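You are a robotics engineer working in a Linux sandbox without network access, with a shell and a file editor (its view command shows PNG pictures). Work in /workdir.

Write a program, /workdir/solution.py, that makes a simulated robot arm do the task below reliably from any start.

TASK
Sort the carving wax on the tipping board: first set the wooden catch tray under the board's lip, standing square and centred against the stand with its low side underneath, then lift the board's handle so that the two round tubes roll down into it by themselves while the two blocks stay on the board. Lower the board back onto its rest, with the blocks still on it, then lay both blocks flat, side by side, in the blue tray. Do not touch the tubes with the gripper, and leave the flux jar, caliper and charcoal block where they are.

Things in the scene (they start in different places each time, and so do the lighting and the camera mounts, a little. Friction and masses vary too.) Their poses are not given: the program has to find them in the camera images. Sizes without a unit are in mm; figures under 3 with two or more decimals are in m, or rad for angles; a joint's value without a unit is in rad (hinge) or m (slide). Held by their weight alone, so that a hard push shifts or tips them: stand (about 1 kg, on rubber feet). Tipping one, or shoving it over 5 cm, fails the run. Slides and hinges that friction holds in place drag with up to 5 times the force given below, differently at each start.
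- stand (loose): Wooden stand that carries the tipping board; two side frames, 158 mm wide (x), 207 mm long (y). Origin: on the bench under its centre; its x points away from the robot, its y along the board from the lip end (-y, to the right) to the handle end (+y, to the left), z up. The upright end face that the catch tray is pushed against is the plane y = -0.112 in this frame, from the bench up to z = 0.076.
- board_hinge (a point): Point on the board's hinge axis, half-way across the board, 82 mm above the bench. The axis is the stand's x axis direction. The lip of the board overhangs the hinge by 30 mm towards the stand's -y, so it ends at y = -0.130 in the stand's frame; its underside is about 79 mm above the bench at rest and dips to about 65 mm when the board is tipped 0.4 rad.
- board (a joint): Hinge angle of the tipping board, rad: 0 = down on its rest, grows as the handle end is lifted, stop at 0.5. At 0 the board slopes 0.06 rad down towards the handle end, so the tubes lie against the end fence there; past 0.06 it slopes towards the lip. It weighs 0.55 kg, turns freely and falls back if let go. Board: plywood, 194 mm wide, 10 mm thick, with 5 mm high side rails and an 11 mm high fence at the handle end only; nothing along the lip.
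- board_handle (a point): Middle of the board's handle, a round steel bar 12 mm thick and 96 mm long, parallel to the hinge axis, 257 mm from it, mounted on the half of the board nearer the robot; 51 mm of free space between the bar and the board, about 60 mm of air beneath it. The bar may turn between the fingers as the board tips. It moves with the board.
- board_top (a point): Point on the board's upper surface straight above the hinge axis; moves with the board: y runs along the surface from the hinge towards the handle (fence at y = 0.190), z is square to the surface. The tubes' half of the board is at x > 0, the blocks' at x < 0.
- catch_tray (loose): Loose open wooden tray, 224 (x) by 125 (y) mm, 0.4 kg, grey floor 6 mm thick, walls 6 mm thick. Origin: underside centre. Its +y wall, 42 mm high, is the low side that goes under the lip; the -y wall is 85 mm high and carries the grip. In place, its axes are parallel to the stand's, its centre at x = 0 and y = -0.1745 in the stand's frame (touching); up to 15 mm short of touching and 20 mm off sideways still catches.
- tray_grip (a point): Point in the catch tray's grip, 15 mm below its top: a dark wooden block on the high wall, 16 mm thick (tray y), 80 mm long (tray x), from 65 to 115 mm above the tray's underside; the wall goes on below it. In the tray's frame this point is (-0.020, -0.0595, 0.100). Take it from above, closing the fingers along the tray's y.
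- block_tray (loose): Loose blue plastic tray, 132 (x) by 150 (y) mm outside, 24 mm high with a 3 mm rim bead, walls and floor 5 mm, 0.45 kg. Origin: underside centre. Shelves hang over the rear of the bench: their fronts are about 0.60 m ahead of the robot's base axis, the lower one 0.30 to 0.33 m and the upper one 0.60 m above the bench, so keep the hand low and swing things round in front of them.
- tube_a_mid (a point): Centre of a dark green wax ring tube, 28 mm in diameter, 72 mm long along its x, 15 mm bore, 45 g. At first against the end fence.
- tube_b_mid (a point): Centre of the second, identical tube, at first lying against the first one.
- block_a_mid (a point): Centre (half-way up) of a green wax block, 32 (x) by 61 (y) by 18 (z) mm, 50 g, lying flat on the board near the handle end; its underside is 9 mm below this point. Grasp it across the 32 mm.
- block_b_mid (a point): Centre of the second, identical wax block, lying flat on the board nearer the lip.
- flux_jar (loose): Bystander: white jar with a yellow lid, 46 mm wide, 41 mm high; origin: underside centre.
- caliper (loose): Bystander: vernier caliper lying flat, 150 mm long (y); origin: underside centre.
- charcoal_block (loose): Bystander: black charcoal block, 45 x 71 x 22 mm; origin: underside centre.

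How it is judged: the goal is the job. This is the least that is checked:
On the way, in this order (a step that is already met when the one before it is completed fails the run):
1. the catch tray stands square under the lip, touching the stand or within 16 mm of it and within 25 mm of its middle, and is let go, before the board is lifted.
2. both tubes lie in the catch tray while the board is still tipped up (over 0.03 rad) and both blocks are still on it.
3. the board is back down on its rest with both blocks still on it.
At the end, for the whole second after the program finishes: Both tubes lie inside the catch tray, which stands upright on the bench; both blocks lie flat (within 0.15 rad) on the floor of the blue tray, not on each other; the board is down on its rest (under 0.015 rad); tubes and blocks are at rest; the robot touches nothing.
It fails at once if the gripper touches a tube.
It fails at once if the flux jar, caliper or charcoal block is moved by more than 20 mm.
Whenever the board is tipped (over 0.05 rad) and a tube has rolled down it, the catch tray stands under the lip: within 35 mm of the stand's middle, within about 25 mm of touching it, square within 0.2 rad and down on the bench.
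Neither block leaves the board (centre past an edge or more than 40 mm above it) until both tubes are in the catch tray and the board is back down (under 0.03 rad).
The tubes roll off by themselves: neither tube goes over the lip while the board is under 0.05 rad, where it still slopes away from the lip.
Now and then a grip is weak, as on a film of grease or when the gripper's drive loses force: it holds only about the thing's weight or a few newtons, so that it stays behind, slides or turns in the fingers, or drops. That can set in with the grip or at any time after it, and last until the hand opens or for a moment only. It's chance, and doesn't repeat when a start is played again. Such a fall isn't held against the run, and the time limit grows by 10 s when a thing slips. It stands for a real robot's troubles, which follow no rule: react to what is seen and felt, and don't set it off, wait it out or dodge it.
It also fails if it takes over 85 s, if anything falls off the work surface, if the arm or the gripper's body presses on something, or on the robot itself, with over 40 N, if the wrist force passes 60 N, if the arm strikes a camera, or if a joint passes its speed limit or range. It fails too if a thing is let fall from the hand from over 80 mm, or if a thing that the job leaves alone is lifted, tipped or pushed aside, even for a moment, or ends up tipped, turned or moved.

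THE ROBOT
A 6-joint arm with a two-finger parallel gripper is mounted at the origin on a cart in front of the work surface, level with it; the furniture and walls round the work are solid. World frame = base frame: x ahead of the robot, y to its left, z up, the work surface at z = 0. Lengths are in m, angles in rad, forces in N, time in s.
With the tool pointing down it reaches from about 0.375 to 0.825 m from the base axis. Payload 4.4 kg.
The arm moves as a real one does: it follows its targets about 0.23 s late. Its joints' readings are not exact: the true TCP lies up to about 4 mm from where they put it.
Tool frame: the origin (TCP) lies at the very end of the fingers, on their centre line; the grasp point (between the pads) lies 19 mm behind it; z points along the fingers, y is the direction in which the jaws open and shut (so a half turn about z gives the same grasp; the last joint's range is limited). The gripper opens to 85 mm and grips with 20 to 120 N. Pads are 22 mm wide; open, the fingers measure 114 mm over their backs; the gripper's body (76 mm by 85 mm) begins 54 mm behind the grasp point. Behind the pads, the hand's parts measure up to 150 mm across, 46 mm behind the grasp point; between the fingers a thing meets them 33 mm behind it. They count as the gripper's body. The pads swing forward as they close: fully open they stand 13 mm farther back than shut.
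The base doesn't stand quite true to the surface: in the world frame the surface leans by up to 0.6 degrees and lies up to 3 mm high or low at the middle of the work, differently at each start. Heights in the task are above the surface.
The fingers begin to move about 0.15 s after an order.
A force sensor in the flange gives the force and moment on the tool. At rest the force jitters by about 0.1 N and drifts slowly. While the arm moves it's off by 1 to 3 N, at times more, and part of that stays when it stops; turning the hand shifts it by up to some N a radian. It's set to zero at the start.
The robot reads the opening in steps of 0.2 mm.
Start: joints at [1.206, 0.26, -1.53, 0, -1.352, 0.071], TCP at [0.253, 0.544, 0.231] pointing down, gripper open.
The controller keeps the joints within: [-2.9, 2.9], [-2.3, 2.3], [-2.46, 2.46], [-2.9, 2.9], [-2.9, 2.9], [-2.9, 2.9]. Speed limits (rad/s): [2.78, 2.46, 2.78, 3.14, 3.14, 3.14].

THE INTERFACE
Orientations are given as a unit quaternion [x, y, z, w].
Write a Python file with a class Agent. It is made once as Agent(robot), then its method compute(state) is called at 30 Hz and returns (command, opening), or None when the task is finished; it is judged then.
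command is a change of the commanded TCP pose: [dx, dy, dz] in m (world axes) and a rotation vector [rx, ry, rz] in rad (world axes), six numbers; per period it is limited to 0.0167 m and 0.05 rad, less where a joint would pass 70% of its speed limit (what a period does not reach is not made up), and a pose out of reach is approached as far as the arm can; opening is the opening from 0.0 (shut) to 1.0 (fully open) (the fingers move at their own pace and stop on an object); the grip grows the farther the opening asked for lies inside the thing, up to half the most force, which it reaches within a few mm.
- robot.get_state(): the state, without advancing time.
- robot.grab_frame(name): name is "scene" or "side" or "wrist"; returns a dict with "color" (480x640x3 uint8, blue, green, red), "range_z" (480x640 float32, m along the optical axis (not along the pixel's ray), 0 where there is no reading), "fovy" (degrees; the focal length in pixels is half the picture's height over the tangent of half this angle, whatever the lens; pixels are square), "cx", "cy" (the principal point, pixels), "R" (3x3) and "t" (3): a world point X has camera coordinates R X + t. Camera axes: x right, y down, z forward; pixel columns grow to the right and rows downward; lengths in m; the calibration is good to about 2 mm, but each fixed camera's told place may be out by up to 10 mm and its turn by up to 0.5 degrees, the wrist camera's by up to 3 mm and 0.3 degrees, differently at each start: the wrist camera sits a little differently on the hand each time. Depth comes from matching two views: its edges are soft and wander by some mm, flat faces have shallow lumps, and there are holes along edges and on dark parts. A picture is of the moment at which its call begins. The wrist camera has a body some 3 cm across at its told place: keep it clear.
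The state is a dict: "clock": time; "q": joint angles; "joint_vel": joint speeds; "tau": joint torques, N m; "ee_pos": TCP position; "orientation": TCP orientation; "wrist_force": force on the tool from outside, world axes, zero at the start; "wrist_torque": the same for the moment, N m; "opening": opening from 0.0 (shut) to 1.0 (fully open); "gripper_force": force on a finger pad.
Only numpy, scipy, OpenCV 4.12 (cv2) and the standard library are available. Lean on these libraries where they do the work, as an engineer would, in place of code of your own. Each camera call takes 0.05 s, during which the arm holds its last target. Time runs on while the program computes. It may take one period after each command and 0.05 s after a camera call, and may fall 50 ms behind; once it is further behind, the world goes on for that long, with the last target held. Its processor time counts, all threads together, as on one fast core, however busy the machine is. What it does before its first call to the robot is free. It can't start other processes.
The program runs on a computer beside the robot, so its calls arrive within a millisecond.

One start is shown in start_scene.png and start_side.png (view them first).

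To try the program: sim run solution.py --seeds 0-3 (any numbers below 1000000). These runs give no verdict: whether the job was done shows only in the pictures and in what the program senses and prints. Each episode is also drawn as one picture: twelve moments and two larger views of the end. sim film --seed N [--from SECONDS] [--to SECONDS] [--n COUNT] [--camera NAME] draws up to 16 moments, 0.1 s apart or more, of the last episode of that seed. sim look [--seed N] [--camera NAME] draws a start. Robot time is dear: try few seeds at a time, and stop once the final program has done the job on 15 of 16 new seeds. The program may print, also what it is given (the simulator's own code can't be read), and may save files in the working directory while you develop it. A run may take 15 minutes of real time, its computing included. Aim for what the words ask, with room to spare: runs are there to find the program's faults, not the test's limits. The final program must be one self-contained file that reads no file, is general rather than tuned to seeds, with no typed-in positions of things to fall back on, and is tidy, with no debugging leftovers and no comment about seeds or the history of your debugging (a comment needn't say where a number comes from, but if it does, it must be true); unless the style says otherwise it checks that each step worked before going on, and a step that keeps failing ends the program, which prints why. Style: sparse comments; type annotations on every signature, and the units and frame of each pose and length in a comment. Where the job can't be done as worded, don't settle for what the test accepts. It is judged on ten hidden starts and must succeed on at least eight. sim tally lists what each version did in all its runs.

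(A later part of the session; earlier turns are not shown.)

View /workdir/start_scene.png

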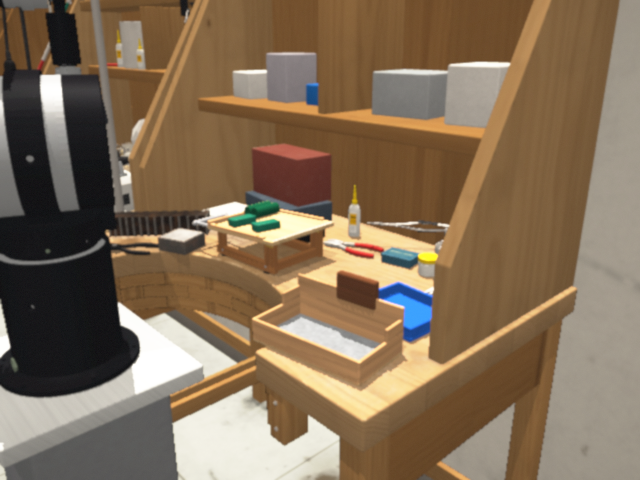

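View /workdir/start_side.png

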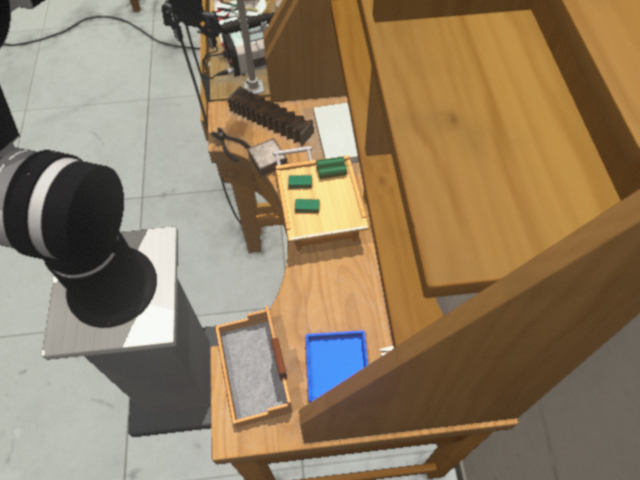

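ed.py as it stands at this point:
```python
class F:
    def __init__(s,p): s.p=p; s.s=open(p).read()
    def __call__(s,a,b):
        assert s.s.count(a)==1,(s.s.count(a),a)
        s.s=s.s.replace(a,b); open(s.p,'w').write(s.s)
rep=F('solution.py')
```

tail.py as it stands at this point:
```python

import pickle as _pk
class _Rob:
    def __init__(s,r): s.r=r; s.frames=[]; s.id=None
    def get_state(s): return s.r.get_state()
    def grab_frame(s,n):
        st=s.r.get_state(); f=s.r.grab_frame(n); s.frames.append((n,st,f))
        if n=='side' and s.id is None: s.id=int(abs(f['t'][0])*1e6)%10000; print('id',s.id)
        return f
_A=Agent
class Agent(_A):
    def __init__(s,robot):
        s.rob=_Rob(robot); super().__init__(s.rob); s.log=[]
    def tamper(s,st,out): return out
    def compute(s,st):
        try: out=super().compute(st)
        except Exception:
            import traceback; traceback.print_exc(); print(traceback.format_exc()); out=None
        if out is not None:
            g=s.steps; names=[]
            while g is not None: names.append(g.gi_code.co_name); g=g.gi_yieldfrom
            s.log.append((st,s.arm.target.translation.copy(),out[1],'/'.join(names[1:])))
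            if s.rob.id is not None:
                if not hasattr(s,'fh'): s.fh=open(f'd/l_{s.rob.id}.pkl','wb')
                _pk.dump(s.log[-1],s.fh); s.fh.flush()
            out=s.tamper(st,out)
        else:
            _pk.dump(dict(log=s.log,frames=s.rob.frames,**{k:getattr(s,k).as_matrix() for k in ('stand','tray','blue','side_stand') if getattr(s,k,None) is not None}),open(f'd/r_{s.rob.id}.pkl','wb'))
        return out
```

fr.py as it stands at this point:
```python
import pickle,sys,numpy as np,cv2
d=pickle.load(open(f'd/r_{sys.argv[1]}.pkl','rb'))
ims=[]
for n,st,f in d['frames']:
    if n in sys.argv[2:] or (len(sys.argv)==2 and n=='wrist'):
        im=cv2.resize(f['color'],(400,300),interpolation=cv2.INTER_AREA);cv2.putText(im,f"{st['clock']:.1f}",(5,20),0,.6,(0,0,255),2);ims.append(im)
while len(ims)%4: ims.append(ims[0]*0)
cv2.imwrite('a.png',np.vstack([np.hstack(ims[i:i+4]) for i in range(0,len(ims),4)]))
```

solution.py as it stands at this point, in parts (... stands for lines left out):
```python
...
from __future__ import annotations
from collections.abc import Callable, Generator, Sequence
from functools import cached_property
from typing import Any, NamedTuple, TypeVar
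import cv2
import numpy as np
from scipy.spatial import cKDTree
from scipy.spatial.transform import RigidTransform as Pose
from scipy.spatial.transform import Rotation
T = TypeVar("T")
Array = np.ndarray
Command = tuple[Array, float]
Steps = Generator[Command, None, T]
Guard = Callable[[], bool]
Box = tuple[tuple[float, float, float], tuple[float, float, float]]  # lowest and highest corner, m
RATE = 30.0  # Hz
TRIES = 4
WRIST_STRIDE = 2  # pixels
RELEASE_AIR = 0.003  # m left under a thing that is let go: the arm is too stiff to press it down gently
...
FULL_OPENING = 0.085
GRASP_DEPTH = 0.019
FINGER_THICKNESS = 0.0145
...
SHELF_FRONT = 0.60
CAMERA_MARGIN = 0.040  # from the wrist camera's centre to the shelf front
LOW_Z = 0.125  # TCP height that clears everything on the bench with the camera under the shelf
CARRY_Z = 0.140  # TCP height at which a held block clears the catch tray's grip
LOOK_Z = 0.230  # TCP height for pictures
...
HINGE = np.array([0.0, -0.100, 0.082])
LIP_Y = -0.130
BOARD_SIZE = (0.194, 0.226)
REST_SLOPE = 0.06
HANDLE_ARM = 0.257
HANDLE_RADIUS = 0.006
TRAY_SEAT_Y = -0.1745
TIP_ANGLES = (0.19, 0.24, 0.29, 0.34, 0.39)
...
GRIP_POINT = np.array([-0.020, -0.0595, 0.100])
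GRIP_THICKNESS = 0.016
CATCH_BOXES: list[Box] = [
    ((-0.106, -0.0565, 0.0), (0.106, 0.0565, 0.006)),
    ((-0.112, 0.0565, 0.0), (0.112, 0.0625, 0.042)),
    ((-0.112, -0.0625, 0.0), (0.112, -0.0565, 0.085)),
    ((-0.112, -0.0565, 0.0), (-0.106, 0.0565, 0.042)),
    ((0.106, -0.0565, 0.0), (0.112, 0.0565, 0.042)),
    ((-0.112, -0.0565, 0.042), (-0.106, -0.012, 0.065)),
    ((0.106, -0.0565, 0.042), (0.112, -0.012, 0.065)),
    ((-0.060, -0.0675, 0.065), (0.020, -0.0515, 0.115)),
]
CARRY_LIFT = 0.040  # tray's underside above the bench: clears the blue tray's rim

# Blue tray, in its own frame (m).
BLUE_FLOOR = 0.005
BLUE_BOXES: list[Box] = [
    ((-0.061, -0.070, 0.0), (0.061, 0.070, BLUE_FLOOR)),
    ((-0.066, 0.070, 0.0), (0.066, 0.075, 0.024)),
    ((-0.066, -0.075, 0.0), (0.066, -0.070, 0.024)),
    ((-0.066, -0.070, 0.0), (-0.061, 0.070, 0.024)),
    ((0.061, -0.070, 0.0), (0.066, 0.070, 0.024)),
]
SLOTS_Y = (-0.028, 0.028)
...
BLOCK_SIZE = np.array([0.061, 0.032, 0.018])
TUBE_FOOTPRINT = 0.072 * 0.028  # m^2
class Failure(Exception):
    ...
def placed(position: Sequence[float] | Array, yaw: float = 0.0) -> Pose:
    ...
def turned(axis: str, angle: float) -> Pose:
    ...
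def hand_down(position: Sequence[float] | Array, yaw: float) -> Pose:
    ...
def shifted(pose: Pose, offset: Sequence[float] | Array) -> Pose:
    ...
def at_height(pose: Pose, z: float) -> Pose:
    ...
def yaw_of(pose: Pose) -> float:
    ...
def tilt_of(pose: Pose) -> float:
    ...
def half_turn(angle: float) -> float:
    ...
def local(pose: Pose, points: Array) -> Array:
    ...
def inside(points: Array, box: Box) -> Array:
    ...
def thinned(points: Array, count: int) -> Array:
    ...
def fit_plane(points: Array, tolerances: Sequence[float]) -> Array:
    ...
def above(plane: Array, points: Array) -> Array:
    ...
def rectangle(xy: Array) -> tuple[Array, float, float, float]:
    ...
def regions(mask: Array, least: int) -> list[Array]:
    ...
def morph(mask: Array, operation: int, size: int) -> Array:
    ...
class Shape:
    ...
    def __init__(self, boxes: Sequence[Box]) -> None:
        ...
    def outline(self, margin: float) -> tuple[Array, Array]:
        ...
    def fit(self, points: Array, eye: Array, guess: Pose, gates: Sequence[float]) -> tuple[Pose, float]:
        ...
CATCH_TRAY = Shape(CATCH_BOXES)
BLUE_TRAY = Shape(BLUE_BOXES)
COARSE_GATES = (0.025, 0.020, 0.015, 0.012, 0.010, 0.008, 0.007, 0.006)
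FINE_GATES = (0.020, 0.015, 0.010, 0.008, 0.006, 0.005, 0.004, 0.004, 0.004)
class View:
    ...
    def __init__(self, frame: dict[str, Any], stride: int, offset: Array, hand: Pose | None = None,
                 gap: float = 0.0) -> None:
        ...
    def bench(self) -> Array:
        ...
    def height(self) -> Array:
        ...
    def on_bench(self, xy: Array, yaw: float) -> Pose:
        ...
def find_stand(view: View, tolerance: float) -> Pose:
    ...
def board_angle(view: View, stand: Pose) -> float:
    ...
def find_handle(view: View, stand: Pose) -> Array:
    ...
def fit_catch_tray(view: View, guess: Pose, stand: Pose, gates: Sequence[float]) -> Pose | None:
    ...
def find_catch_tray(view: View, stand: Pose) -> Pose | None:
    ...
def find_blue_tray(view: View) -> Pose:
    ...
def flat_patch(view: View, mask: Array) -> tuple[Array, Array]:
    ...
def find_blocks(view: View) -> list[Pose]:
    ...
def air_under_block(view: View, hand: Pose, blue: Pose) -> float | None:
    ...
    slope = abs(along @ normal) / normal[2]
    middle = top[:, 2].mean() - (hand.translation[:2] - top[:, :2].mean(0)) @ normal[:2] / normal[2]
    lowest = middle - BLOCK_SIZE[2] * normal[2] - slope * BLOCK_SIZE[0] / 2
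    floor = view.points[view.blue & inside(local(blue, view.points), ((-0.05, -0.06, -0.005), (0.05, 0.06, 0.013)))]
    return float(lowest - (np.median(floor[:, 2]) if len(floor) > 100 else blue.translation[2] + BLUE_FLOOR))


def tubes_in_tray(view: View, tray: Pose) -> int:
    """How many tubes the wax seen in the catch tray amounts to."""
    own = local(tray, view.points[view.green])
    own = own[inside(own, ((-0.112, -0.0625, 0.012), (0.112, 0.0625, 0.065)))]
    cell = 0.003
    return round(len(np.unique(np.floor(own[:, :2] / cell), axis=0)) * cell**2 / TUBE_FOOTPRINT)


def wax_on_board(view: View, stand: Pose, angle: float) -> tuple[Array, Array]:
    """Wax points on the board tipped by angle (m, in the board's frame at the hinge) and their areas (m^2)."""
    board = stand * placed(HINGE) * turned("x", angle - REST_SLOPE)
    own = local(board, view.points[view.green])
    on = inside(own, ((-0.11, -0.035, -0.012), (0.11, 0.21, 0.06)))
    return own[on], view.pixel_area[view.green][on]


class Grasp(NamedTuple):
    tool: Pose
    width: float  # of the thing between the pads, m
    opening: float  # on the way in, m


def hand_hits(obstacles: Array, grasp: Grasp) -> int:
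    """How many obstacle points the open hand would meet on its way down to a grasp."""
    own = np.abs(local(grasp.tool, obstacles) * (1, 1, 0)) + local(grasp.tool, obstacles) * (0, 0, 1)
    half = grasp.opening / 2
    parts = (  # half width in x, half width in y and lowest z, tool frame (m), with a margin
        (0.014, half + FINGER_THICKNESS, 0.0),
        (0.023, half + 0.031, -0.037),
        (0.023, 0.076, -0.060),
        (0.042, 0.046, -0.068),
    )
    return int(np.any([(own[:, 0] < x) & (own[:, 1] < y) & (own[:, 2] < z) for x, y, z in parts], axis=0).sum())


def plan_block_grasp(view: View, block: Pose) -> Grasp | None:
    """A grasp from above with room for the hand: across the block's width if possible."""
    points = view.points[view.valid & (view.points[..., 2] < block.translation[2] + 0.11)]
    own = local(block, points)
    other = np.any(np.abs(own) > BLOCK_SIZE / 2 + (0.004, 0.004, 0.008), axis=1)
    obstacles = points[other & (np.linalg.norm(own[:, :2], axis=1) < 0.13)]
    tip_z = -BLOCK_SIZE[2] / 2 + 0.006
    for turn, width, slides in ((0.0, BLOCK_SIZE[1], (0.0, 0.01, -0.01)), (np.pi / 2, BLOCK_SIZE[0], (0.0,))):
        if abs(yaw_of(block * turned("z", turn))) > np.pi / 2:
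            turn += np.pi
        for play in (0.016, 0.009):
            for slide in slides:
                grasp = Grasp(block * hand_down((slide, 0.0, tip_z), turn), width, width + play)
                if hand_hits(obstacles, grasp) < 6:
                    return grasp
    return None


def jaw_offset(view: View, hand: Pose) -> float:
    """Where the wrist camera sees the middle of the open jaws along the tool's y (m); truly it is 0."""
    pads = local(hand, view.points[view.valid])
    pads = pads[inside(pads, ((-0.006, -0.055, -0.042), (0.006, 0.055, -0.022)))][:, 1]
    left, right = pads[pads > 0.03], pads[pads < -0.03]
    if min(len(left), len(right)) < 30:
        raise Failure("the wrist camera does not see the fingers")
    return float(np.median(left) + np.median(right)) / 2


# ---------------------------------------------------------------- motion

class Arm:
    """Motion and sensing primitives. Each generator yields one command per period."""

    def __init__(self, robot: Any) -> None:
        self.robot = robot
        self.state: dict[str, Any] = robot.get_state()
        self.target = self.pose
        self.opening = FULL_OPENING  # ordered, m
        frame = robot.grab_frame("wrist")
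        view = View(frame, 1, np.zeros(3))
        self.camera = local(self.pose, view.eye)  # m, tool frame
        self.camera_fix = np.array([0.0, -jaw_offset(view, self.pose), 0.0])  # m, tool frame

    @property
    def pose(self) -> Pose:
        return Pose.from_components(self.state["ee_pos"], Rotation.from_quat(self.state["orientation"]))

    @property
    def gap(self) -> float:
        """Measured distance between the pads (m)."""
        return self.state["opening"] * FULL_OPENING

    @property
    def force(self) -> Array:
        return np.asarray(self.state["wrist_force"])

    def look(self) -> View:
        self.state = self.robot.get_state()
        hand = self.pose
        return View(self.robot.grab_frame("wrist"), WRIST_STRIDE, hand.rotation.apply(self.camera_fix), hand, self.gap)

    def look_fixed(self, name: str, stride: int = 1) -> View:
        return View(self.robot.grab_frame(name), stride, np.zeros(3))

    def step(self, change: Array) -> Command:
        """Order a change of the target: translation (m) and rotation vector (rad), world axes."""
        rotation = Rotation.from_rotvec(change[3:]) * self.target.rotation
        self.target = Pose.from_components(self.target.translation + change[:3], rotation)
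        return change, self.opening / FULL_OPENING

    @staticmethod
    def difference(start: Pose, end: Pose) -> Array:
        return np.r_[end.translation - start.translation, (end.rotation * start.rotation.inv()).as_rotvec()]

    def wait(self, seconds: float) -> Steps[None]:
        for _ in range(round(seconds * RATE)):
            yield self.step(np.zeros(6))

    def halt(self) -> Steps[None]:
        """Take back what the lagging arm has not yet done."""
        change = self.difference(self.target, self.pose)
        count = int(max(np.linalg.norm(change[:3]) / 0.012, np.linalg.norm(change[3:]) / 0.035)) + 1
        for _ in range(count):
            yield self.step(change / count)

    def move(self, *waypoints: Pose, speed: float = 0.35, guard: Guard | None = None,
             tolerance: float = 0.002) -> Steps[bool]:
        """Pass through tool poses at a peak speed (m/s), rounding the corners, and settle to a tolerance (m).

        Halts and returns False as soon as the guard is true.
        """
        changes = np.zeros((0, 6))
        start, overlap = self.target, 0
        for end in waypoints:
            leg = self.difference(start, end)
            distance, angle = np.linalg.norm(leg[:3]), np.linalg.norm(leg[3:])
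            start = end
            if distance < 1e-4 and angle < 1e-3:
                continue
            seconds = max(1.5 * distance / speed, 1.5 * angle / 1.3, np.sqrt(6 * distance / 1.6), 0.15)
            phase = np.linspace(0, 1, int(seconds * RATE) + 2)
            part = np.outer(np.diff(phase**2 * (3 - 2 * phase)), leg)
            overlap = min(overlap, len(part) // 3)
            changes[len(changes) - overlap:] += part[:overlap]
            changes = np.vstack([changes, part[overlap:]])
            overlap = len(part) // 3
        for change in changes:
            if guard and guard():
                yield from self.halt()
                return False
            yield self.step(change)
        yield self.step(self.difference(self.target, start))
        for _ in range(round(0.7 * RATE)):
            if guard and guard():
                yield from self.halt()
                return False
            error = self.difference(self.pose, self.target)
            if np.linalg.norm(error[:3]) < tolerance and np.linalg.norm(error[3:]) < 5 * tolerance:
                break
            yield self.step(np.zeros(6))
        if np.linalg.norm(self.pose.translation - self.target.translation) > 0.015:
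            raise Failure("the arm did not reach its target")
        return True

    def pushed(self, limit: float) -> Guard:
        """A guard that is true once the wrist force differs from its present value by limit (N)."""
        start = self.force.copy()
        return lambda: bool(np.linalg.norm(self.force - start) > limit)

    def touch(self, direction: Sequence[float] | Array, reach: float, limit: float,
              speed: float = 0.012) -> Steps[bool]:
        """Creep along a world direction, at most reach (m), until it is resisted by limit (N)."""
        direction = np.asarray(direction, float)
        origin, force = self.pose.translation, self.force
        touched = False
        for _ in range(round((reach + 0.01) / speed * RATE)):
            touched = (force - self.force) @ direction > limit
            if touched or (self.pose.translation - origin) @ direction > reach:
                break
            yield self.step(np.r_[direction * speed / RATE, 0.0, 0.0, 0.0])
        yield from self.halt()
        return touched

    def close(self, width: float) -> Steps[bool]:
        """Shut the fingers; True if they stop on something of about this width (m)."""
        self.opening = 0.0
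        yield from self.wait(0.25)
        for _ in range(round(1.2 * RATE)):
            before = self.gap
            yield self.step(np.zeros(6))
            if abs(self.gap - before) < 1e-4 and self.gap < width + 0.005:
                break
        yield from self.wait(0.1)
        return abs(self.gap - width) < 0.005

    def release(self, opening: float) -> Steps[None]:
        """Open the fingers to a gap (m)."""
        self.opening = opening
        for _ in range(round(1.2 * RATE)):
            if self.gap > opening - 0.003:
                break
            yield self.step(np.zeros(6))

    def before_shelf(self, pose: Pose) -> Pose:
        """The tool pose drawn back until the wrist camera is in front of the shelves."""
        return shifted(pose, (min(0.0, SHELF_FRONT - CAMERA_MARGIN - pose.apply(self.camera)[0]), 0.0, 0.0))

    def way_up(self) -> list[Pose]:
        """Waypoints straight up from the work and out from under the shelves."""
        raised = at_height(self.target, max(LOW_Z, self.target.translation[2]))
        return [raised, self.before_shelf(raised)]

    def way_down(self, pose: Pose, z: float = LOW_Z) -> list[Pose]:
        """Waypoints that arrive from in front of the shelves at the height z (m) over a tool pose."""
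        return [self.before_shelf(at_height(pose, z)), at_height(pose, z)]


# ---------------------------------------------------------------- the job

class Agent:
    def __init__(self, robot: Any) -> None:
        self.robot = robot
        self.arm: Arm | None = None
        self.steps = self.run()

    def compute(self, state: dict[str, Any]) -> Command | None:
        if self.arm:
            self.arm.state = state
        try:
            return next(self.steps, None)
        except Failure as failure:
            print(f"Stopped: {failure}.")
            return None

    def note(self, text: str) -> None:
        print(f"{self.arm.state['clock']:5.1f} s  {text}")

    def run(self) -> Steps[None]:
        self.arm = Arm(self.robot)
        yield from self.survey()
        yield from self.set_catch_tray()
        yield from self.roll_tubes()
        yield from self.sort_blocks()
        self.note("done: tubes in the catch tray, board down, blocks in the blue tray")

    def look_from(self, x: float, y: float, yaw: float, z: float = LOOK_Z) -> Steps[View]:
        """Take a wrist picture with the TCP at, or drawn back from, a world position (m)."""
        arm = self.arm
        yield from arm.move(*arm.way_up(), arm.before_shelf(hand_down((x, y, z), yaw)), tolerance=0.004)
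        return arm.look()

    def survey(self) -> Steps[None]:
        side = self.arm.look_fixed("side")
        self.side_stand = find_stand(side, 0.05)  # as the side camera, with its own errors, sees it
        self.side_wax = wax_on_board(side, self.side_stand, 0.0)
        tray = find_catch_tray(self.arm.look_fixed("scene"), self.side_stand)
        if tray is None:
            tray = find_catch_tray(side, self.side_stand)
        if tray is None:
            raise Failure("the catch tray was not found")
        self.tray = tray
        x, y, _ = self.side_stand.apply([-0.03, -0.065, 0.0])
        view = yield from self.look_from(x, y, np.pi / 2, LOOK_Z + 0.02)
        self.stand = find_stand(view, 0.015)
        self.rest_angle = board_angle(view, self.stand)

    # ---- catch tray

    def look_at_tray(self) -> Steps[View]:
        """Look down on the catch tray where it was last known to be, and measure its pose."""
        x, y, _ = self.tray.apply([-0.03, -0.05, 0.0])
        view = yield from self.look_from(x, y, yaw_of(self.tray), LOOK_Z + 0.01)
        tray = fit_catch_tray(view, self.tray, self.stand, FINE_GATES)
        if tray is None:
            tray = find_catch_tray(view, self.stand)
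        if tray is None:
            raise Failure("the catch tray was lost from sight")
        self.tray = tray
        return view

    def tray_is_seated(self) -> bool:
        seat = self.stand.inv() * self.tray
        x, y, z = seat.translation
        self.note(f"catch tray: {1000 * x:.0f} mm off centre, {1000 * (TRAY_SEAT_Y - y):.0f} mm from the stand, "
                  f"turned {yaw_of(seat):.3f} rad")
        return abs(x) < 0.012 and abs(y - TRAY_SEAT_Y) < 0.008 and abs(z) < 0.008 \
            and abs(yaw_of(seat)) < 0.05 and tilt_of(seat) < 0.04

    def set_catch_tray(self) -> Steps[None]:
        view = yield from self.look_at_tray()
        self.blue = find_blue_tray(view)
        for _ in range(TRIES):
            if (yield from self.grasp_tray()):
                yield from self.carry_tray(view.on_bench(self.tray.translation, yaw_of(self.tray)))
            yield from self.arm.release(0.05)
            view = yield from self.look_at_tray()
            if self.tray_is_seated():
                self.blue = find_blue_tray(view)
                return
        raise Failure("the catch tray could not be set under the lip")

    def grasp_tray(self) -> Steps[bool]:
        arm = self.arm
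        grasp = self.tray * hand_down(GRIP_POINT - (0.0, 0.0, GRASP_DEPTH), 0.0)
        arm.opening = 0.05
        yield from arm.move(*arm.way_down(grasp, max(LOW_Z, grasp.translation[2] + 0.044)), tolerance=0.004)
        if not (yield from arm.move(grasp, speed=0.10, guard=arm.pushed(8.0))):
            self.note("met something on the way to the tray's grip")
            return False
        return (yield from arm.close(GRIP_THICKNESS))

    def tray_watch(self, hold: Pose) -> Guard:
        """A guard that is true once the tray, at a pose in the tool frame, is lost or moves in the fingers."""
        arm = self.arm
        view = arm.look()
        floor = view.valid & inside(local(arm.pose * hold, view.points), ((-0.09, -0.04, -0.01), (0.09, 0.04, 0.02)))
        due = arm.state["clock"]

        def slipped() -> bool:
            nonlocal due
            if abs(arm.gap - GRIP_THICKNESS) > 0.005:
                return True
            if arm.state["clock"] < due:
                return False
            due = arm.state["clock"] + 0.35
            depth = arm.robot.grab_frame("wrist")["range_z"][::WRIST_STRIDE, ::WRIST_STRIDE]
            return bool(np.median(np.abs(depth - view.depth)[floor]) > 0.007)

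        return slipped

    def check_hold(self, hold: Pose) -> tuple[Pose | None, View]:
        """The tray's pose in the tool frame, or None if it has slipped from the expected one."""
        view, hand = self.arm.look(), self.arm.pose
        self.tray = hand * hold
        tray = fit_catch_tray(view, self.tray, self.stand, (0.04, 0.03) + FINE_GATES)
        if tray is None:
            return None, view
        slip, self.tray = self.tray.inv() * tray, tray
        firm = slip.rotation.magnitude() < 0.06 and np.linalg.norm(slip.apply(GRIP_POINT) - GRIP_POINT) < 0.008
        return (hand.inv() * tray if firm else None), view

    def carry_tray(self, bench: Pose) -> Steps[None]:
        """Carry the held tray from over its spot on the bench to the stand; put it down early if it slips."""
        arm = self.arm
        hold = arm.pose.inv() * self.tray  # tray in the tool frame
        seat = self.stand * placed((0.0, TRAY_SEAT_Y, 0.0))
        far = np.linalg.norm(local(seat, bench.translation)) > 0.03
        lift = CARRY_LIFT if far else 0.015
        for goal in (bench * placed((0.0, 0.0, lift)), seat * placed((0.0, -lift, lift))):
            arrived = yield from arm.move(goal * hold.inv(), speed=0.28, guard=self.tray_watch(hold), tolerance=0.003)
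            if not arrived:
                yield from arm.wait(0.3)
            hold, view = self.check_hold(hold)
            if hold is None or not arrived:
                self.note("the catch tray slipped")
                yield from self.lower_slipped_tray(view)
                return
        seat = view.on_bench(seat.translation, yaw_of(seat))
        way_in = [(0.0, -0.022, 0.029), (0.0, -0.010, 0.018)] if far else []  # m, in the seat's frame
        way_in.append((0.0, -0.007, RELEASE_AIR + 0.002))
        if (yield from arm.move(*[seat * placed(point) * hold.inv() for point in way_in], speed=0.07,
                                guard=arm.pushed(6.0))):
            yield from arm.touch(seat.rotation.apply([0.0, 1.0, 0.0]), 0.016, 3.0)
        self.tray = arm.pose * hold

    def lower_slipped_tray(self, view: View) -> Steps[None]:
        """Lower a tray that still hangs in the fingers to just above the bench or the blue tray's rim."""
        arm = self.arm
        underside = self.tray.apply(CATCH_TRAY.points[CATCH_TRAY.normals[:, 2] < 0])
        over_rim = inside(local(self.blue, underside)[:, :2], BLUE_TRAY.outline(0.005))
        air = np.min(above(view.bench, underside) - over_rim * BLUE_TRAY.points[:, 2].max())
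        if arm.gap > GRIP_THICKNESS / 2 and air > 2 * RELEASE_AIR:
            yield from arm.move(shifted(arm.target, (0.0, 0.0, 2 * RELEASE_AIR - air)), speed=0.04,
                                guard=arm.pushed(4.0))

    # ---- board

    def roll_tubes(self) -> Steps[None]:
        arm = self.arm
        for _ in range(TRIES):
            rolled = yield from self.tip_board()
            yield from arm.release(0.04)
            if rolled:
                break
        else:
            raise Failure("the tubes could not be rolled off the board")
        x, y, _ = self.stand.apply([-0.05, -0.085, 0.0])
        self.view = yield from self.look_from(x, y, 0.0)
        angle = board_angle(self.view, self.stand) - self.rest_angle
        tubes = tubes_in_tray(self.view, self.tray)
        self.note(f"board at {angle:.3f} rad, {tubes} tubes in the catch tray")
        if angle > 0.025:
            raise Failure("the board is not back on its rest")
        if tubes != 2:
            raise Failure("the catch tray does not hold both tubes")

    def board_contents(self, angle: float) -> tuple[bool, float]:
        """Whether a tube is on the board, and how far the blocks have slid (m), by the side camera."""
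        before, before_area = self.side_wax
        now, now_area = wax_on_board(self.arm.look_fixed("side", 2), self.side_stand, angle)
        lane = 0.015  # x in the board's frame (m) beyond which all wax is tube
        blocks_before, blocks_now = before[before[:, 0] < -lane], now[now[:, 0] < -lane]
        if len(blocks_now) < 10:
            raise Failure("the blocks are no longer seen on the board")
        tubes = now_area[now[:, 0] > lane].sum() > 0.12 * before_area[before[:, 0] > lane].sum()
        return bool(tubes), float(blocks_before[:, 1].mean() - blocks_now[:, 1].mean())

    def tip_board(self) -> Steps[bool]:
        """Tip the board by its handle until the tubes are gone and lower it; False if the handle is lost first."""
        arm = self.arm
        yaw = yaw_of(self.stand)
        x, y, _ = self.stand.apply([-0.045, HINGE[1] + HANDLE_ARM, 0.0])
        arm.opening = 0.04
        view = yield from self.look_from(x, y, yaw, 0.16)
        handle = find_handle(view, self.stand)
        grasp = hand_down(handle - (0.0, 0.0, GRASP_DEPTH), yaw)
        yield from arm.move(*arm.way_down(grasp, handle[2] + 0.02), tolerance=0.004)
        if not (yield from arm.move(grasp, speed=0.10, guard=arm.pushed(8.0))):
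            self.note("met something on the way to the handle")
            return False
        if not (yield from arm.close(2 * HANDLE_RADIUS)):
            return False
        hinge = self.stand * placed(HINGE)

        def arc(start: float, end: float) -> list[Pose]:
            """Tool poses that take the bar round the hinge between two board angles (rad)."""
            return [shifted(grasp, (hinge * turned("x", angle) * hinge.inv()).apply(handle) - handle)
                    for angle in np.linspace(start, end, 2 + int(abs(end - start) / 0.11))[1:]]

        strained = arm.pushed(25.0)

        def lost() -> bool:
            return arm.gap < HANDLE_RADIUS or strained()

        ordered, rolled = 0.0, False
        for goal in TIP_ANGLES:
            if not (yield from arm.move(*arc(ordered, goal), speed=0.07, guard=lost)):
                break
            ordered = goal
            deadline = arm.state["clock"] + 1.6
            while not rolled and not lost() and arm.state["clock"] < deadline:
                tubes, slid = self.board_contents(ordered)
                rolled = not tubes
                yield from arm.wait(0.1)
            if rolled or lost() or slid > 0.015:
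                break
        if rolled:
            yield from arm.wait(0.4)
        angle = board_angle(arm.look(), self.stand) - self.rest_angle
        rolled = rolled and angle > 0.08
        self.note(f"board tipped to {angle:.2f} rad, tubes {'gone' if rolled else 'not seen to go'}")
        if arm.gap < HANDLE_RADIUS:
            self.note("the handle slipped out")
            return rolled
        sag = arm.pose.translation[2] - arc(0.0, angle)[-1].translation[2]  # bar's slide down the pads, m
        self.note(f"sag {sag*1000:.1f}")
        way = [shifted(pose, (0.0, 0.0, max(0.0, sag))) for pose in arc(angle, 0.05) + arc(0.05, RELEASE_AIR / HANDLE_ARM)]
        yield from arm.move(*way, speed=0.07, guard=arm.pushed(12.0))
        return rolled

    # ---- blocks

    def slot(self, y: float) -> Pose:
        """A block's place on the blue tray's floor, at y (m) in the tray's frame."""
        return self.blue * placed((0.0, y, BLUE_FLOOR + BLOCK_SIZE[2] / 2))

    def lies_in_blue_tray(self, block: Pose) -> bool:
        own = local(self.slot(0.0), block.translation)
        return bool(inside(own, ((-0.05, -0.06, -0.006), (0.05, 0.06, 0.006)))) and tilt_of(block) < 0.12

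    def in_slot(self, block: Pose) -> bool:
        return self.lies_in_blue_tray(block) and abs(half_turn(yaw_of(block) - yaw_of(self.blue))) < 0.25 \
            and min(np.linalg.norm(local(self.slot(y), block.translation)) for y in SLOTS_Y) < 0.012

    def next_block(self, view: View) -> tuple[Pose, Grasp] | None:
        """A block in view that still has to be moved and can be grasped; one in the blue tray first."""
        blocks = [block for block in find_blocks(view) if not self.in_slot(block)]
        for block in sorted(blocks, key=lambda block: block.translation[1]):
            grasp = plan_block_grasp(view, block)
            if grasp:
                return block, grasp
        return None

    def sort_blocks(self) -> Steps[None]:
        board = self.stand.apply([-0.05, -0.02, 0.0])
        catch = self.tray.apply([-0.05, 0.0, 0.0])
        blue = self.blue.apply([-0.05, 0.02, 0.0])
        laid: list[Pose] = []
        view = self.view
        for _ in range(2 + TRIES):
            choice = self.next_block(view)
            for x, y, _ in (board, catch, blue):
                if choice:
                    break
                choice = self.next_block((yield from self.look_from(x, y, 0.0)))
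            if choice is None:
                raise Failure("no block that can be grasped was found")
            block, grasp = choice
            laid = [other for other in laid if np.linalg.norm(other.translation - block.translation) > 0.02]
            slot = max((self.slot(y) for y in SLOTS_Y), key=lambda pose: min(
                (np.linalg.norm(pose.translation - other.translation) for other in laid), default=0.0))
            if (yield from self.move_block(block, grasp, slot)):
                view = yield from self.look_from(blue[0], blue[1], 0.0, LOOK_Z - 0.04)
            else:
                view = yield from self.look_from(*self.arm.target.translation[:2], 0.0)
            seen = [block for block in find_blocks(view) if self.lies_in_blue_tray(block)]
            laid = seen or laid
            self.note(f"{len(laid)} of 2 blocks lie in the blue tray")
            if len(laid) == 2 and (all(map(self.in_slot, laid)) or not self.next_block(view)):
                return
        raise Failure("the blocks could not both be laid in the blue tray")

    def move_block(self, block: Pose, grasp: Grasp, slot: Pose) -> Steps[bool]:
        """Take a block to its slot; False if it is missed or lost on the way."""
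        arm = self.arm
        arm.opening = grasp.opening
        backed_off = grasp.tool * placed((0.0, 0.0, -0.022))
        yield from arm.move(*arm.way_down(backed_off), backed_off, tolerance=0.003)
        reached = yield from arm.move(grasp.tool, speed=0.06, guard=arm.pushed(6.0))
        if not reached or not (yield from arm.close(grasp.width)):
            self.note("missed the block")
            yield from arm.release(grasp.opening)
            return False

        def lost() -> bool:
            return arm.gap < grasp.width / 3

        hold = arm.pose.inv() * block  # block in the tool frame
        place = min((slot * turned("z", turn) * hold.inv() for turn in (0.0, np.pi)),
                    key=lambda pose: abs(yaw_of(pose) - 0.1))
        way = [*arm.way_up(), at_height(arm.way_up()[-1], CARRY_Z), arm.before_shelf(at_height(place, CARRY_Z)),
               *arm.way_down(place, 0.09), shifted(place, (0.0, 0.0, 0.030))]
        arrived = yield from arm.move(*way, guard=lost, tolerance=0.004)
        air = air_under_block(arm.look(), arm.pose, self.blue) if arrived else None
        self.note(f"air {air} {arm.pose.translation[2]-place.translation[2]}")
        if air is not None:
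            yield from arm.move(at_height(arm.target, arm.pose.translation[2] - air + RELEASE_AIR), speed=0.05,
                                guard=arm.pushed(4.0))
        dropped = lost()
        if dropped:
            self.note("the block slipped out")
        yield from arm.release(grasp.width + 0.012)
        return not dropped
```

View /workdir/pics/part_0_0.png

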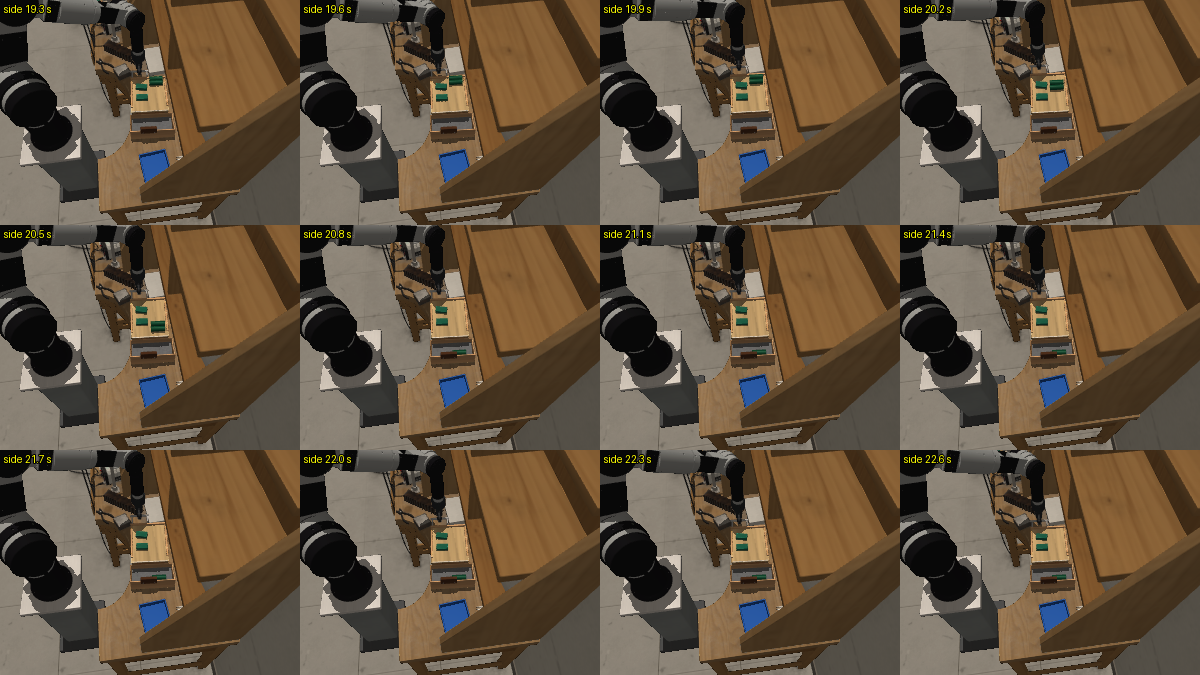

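```bash
cd /workdir; python3 - <<'E'
from ed import *
def between(a,b): i=rep.s.index(a); return rep.s[i:rep.s.index(b,i)]
rep('''        return [self.before_shelf(at_height(pose, z)), at_height(pose, z)]''','''        over = at_height(pose, z)
        front = self.before_shelf(over)
        if front.translation[0] < over.translation[0] and z > LOW_Z:
            return [front, at_height(front, LOW_Z), at_height(over, LOW_Z)]
        return [front, over]''')
rep('''        far = np.linalg.norm(local(seat, bench.translation)) > 0.03
        lift = CARRY_LIFT if far else 0.015
''','''        under_lip = local(self.stand, self.tray.apply(CATCH_TRAY.points))[:, 1].max() > LIP_Y - 0.005
        lift = LIP_LIFT if under_lip else CARRY_LIFT
''')
rep('''        way_in = [(0.0, -0.022, 0.029), (0.0, -0.010, 0.018)] if far else []  # m, in the seat's frame
        way_in.append((0.0, -0.007, RELEASE_AIR + 0.002))
''','''        way_in = [(0.0, -0.020, LIP_LIFT), (0.0, -0.010, 0.020), (0.0, -0.006, RELEASE_AIR + 0.001)]  # m, seat's frame
''')
rep("""the blue tray's rim

# Blue""","""the blue tray's rim
LIP_LIFT = 0.029  # the same, with the low wall still passing under the lip

# Blue""")
rep(between("    def roll_tubes","    def board_contents"),'''    def roll_tubes(self) -> Steps[None]:
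        for _ in range(TRIES):
            rolled = yield from self.tip_board()
            yield from self.arm.release(0.04)
            if rolled:
                break
        else:
            raise Failure("the tubes could not be rolled off the board")
        view = yield from self.look_over(self.tray)
        angle = board_angle(view, self.stand) - self.rest_angle
        tubes = tube_area(view, self.tray) / TUBE_FOOTPRINT
        self.note(f"board at {angle:.3f} rad, {tubes:.1f} tubes' worth of wax in the catch tray")
        if angle > 0.03:
            raise Failure("the board is not back on its rest")
        if tubes < 1.4:
            raise Failure("the catch tray does not hold both tubes")

''')
rep(between("def tubes_in_tray","def wax_on_board"),'''def tube_area(view: View, tray: Pose) -> float:
    """Area (m^2) that wax covers in the catch tray, seen from above."""
    own = local(tray, view.points[view.green])
    own = own[inside(own, ((-0.115, -0.067, 0.014), (0.115, 0.067, 0.065)))]
    cell = 0.0025
    return len(np.unique(np.floor(own[:, :2] / cell), axis=0)) * cell**2


''')
rep('''    def survey(self)''','''    def look_over(self, thing: Pose, z: float = LOOK_Z) -> Steps[View]:
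        """Take a wrist picture from over a thing, with the TCP at the height z (m) and the camera leading."""
        x, y, _ = thing.translation
        return (yield from self.look_from(x - 0.04, y, 0.0, z))

    def survey(self)''')
rep(between("    def tip_board","    # ---- blocks"),'''    def tip_board(self) -> Steps[bool]:
        """Tip the board by its handle until the tubes are gone and lower it; False if they were not seen to go."""
        arm = self.arm
        yaw = yaw_of(self.stand)
        x, y, _ = self.stand.apply([-0.045, HINGE[1] + HANDLE_ARM, 0.0])
        arm.opening = 0.04
        handle = find_handle((yield from self.look_from(x, y, yaw, 0.16)), self.stand)
        grasp = hand_down(handle - (0.0, 0.0, GRASP_DEPTH), yaw)
        yield from arm.move(*arm.way_down(grasp, handle[2] + 0.02), tolerance=0.004)
        if not (yield from arm.move(grasp, speed=0.10, guard=arm.pushed(8.0))) \\
                or not (yield from arm.close(2 * HANDLE_RADIUS)):
            self.note("missed the handle")
            return False
        hinge = self.stand * placed(HINGE)

        def bar(angle: float) -> Array:
            """Middle of the bar (world, m) at a board angle (rad)."""
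            return (hinge * turned("x", angle) * hinge.inv()).apply(handle)

        def swing(start: float, end: float) -> Steps[bool]:
            """Take the bar round the hinge from the board's present angle to another (rad)."""
            hand, strained = at_height(arm.target, arm.pose.translation[2]), arm.pushed(18.0)
            angles = np.linspace(start, end, 2 + int(abs(end - start) / 0.11))[1:]
            return (yield from arm.move(*[shifted(hand, bar(angle) - bar(start)) for angle in angles], speed=0.07,
                                        guard=lambda: lost() or strained()))

        def lost() -> bool:
            return arm.gap < HANDLE_RADIUS

        def measured_angle() -> float:
            return board_angle(arm.look(), self.stand) - self.rest_angle

        angle, rolled = 0.0, False
        for goal in TIP_ANGLES:
            if not (yield from swing(angle, goal)):
                break
            angle = measured_angle()
            rolled, slid = yield from self.watch_tubes(angle)
            angle = measured_angle()
            rolled = rolled and angle > 0.08
            self.note(f"board tipped to {angle:.2f} rad, tubes {'gone' if rolled else 'not gone'}")
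            if rolled or lost() or slid > 0.015:
                break
        for goal in (0.07, RELEASE_AIR / HANDLE_ARM):
            angle = measured_angle()
            if angle > goal and not lost():
                yield from swing(angle, goal)
        if lost():
            self.note("the handle slipped out")
        return rolled

    def watch_tubes(self, angle: float) -> Steps[tuple[bool, float]]:
        """Give the tubes time to roll off and land; returns whether they have, and the blocks' slide (m)."""
        deadline = self.arm.state["clock"] + 1.6
        while True:
            tubes, slid = self.board_contents(angle)
            yield from self.arm.wait(0.1 if tubes else 0.5)
            if not tubes or slid > 0.015 or self.arm.state["clock"] > deadline:
                return not tubes, slid

''')
rep(between("    def next_block","    def move_block"),'''    def next_block(self, view: View) -> tuple[Pose, Grasp] | None:
        """A block in view that still has to be moved and can be grasped; the one nearest the blue tray first."""
        blocks = [block for block in find_blocks(view) if not self.in_slot(block)]
        for block in sorted(blocks, key=lambda block: np.linalg.norm(block.translation - self.blue.translation)):
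            grasp = plan_block_grasp(view, block)
            if grasp:
                return block, grasp
        return None

    def search_block(self, places: Sequence[Pose]) -> Steps[tuple[Pose, Grasp]]:
        """Look over the places in turn for a block to move, and plan its grasp from straight above."""
        for place in places:
            choice = self.next_block((yield from self.look_over(place)))
            if choice and abs(choice[0].translation[1] - place.translation[1]) > 0.06:
                choice = self.next_block((yield from self.look_over(choice[0])))
            if choice:
                return choice
        raise Failure("no block was found that can be grasped")

    def sort_blocks(self) -> Steps[None]:
        laid: list[Pose] = []
        places = [self.stand, self.tray, self.blue]
        for _ in range(2 + TRIES):
            block, grasp = yield from self.search_block(places)
            laid = [other for other in laid if np.linalg.norm(other.translation - block.translation) > 0.02]
            slot = max((self.slot(y) for y in SLOTS_Y), key=lambda pose: min(
                (np.linalg.norm(pose.translation - other.translation) for other in laid), default=0.0))
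            places = [self.stand, self.tray, self.blue]
            if not (yield from self.move_block(block, grasp, slot)):
                places.sort(key=lambda place: abs(place.translation[1] - self.arm.pose.translation[1]))
                if places[0] is not self.blue:
                    continue
            view = yield from self.look_over(self.blue, LOOK_Z - 0.04)
            laid = [block for block in find_blocks(view) if self.lies_in_blue_tray(block)]
            self.note(f"{len(laid)} of 2 blocks lie in the blue tray")
            if self.next_block(view):
                places = [self.blue, self.tray, self.stand]
            elif len(laid) == 2:
                return
        raise Failure("the blocks could not both be laid in the blue tray")

''')
rep('''        self.note(f"air {air} {arm.pose.translation[2]-place.translation[2]}")\n''','')
rep('''    own = np.abs(local(grasp.tool, obstacles) * (1, 1, 0)) + local(grasp.tool, obstacles) * (0, 0, 1)
''','''    x, y, z = local(grasp.tool, obstacles).T
''')
rep('''def hand_hits(obstacles: Array, grasp: Grasp) -> int:
    """How many obstacle points the open hand would meet on its way down to a grasp."""''','''def hand_hits(obstacles: Array, grasp: Grasp, margin: float) -> int:
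    """How many obstacle points come within a sideways margin (m) of the open hand on its way down to a grasp."""''')
rep(between("    parts = (","def plan_block_grasp"),'''    parts = (  # half width in x, half width in y and z of the lower end, tool frame (m)
        (0.011, half + FINGER_THICKNESS - 0.003, 0.0),
        (0.020, half + 0.028, -0.037),
        (0.020, 0.073, -0.060),
        (0.039, 0.043, -0.068),
    )
    hits = [(np.abs(x) < wide + margin) & (np.abs(y) < long + margin) & (z < end) for wide, long, end in parts]
    return int(np.any(hits, axis=0).sum())


''')
rep(between("    points = view.points[view.valid & (view.points[..., 2] < block","    tip_z"),'''    own = local(block, view.points)
    around = view.valid & (np.linalg.norm(own[..., :2], axis=-1) < 0.13) & (own[..., 2] < 0.11)
    around &= np.any(np.abs(own) > BLOCK_SIZE / 2 + (0.004, 0.004, 0.008), axis=-1)
    obstacles, wax = view.points[around], view.points[around & view.green]
''')
rep("if hand_hits(obstacles, grasp) < 6:","if hand_hits(obstacles, grasp, 0.003) < 6 and hand_hits(wax, grasp, 0.007) < 6:")
E
cat > tail.py <<'E'

import pickle as _pk
class _Rob:
    def __init__(s,r): s.r=r; s.frames=[]; s.id=None
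    def get_state(s): return s.r.get_state()
    def grab_frame(s,n):
        import sys
        st=s.r.get_state(); f=s.r.grab_frame(n)
        if sys._getframe(1).f_code.co_name!='slipped': s.frames.append((n,st,f))
        if n=='side' and s.id is None: s.id=int(abs(f['t'][0])*1e6)%10000; print('id',s.id)
        return f
_A=Agent
class Agent(_A):
    def __init__(s,robot):
        s.rob=_Rob(robot); super().__init__(s.rob)
    def tamper(s,st,out,where): return out
    def compute(s,st):
        try: out=super().compute(st)
        except Exception:
            import traceback; print(traceback.format_exc()); out=None
        if out is not None:
            g=s.steps; names=[]
            while g is not None: names.append(g.gi_code.co_name); g=g.gi_yieldfrom
            where='/'.join(names[1:])
            if not hasattr(s,'fh'): s.fh=open(f'd/l_{s.rob.id}.pkl','wb')
            _pk.dump((st,s.arm.target.translation.copy(),out[1],where),s.fh); s.fh.flush()
            out=s.tamper(st,out,where)
        else:
            fr=[(n,e,{**f,'range_z':(f['range_z']*1e4).clip(0,65535).astype(np.uint16),'color':cv2.imencode('.jpg',f['color'],[1,97])[1]}) for n,e,f in s.rob.frames]
            _pk.dump(dict(frames=fr,fix=s.arm.camera_fix,**{k:getattr(s,k).as_matrix() for k in ('stand','tray','blue','side_stand') if getattr(s,k,None) is not None}),open(f'd/r_{s.rob.id}.pkl','wb'))
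            if hasattr(s,'blue'):
                b=local(s.stand,s.blue.apply(BLUE_TRAY.points)); print('room behind tray mm',round((-0.237-b[:,1].max())*1e3),'stand',np.round(s.stand.translation,3),round(yaw_of(s.stand),3),'blue',np.round(s.blue.translation,3),round(yaw_of(s.blue),2),'rest',round(s.rest_angle,4))
        return out
E
cat > fr.py <<'E'
import pickle,sys,numpy as np,cv2
def load(i):
    d=pickle.load(open(f'd/r_{i}.pkl','rb'))
    for n,e,f in d['frames']: f['color']=cv2.imdecode(f['color'],1); f['range_z']=f['range_z'].astype(np.float32)/1e4
    return d
if __name__=='__main__':
  d=load(sys.argv[1]);ims=[]
  for n,st,f in d['frames']:
    if n=='wrist' and (len(sys.argv)==2 or float(sys.argv[2])<=st['clock']<=float(sys.argv[3])):
        im=cv2.resize(f['color'],(320,240),interpolation=cv2.INTER_AREA);cv2.putText(im,f"{st['clock']:.1f}",(5,20),0,.6,(0,0,255),2);ims.append(im)
  while len(ims)%5: ims.append(ims[0]*0)
  cv2.imwrite('a.png',np.vstack([np.hstack(ims[i:i+5]) for i in range(0,len(ims),5)]))
E
cat solution.py tail.py > dev.py; sim run dev.py --seeds 1-4
```

```text
seed 1: ran (47.38 s, 0.08 s of it while the program computed)
  peaks (forces smoothed over 0.04 s; joint_speed as a share of its limit): {'wrist_N': 28.2, 'joint_speed': 0.47}
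  printed:
    id 6935
     14.5 s  catch tray: 0 mm off centre, -2 mm from the stand, turned -0.002 rad
     20.9 s  board tipped to 0.20 rad, tubes gone
     24.9 s  board at 0.002 rad, 1.8 tubes' worth of wax in the catch tray
     35.0 s  1 of 2 blocks lie in the blue tray
     46.0 s  2 of 2 blocks lie in the blue tray
     46.0 s  done: tubes in the catch tray, board down, blocks in the blue tray
    room behind tray mm 105 stand [ 0.528  0.17  -0.001] 0.085 blue [ 0.516 -0.257  0.001] -0.04 rest 0.0014
seed 2: ran (47.08 s, 0.05 s of it while the program computed)
  peaks (forces smoothed over 0.04 s; joint_speed as a share of its limit): {'wrist_N': 28.48, 'joint_speed': 0.44}
  printed:
    id 6715
     14.9 s  catch tray: 0 mm off centre, -4 mm from the stand, turned -0.006 rad
     21.2 s  board tipped to 0.19 rad, tubes gone
     25.5 s  board at -0.003 rad, 2.0 tubes' worth of wax in the catch tray
     35.2 s  1 of 2 blocks lie in the blue tray
     45.7 s  2 of 2 blocks lie in the blue tray
     45.7 s  done: tubes in the catch tray, board down, blocks in the blue tray
    room behind tray mm 66 stand [ 0.526  0.128 -0.004] -0.055 blue [ 0.501 -0.255 -0.004] 0.04 rest 0.0009
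seed 3: ran (46.4 s, 0.05 s of it while the program computed)
  peaks (forces smoothed over 0.04 s; joint_speed as a share of its limit): {'wrist_N': 29.76, 'joint_speed': 0.44}
  printed:
    id 2890
     14.3 s  catch tray: 0 mm off centre, -1 mm from the stand, turned -0.001 rad
     20.7 s  board tipped to 0.19 rad, tubes gone
     24.7 s  board at 0.004 rad, 1.9 tubes' worth of wax in the catch tray
     34.4 s  1 of 2 blocks lie in the blue tray
     45.0 s  2 of 2 blocks lie in the blue tray
     45.0 s  done: tubes in the catch tray, board down, blocks in the blue tray
    room behind tray mm 73 stand [ 0.52   0.128 -0.003] 0.019 blue [ 0.515 -0.26  -0.002] 0.06 rest -0.0003
seed 4: ran (47.22 s)
  peaks (forces smoothed over 0.04 s; joint_speed as a share of its limit): {'wrist_N': 27.77, 'joint_speed': 0.45}
  printed:
    id 129
     13.8 s  catch tray: -0 mm off centre, -0 mm from the stand, turned -0.004 rad
     20.4 s  board tipped to 0.19 rad, tubes gone
     24.7 s  board at 0.003 rad, 1.9 tubes' worth of wax in the catch tray
     34.8 s  1 of 2 blocks lie in the blue tray
     45.9 s  2 of 2 blocks lie in the blue tray
     45.9 s  done: tubes in the catch tray, board down, blocks in the blue tray
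    room behind tray mm 88 stand [ 0.537  0.146 -0.002] -0.052 blue [ 0.509 -0.262  0.001] 0.1 rest 0.0006
seed 1 drawn, picture: /workdir/pics/film_31_1.png
seed 2 drawn, picture: /workdir/pics/film_31_2.png
seed 3 drawn, picture: /workdir/pics/film_31_3.png
seed 4 drawn, picture: /workdir/pics/film_31_4.png
4 run
```

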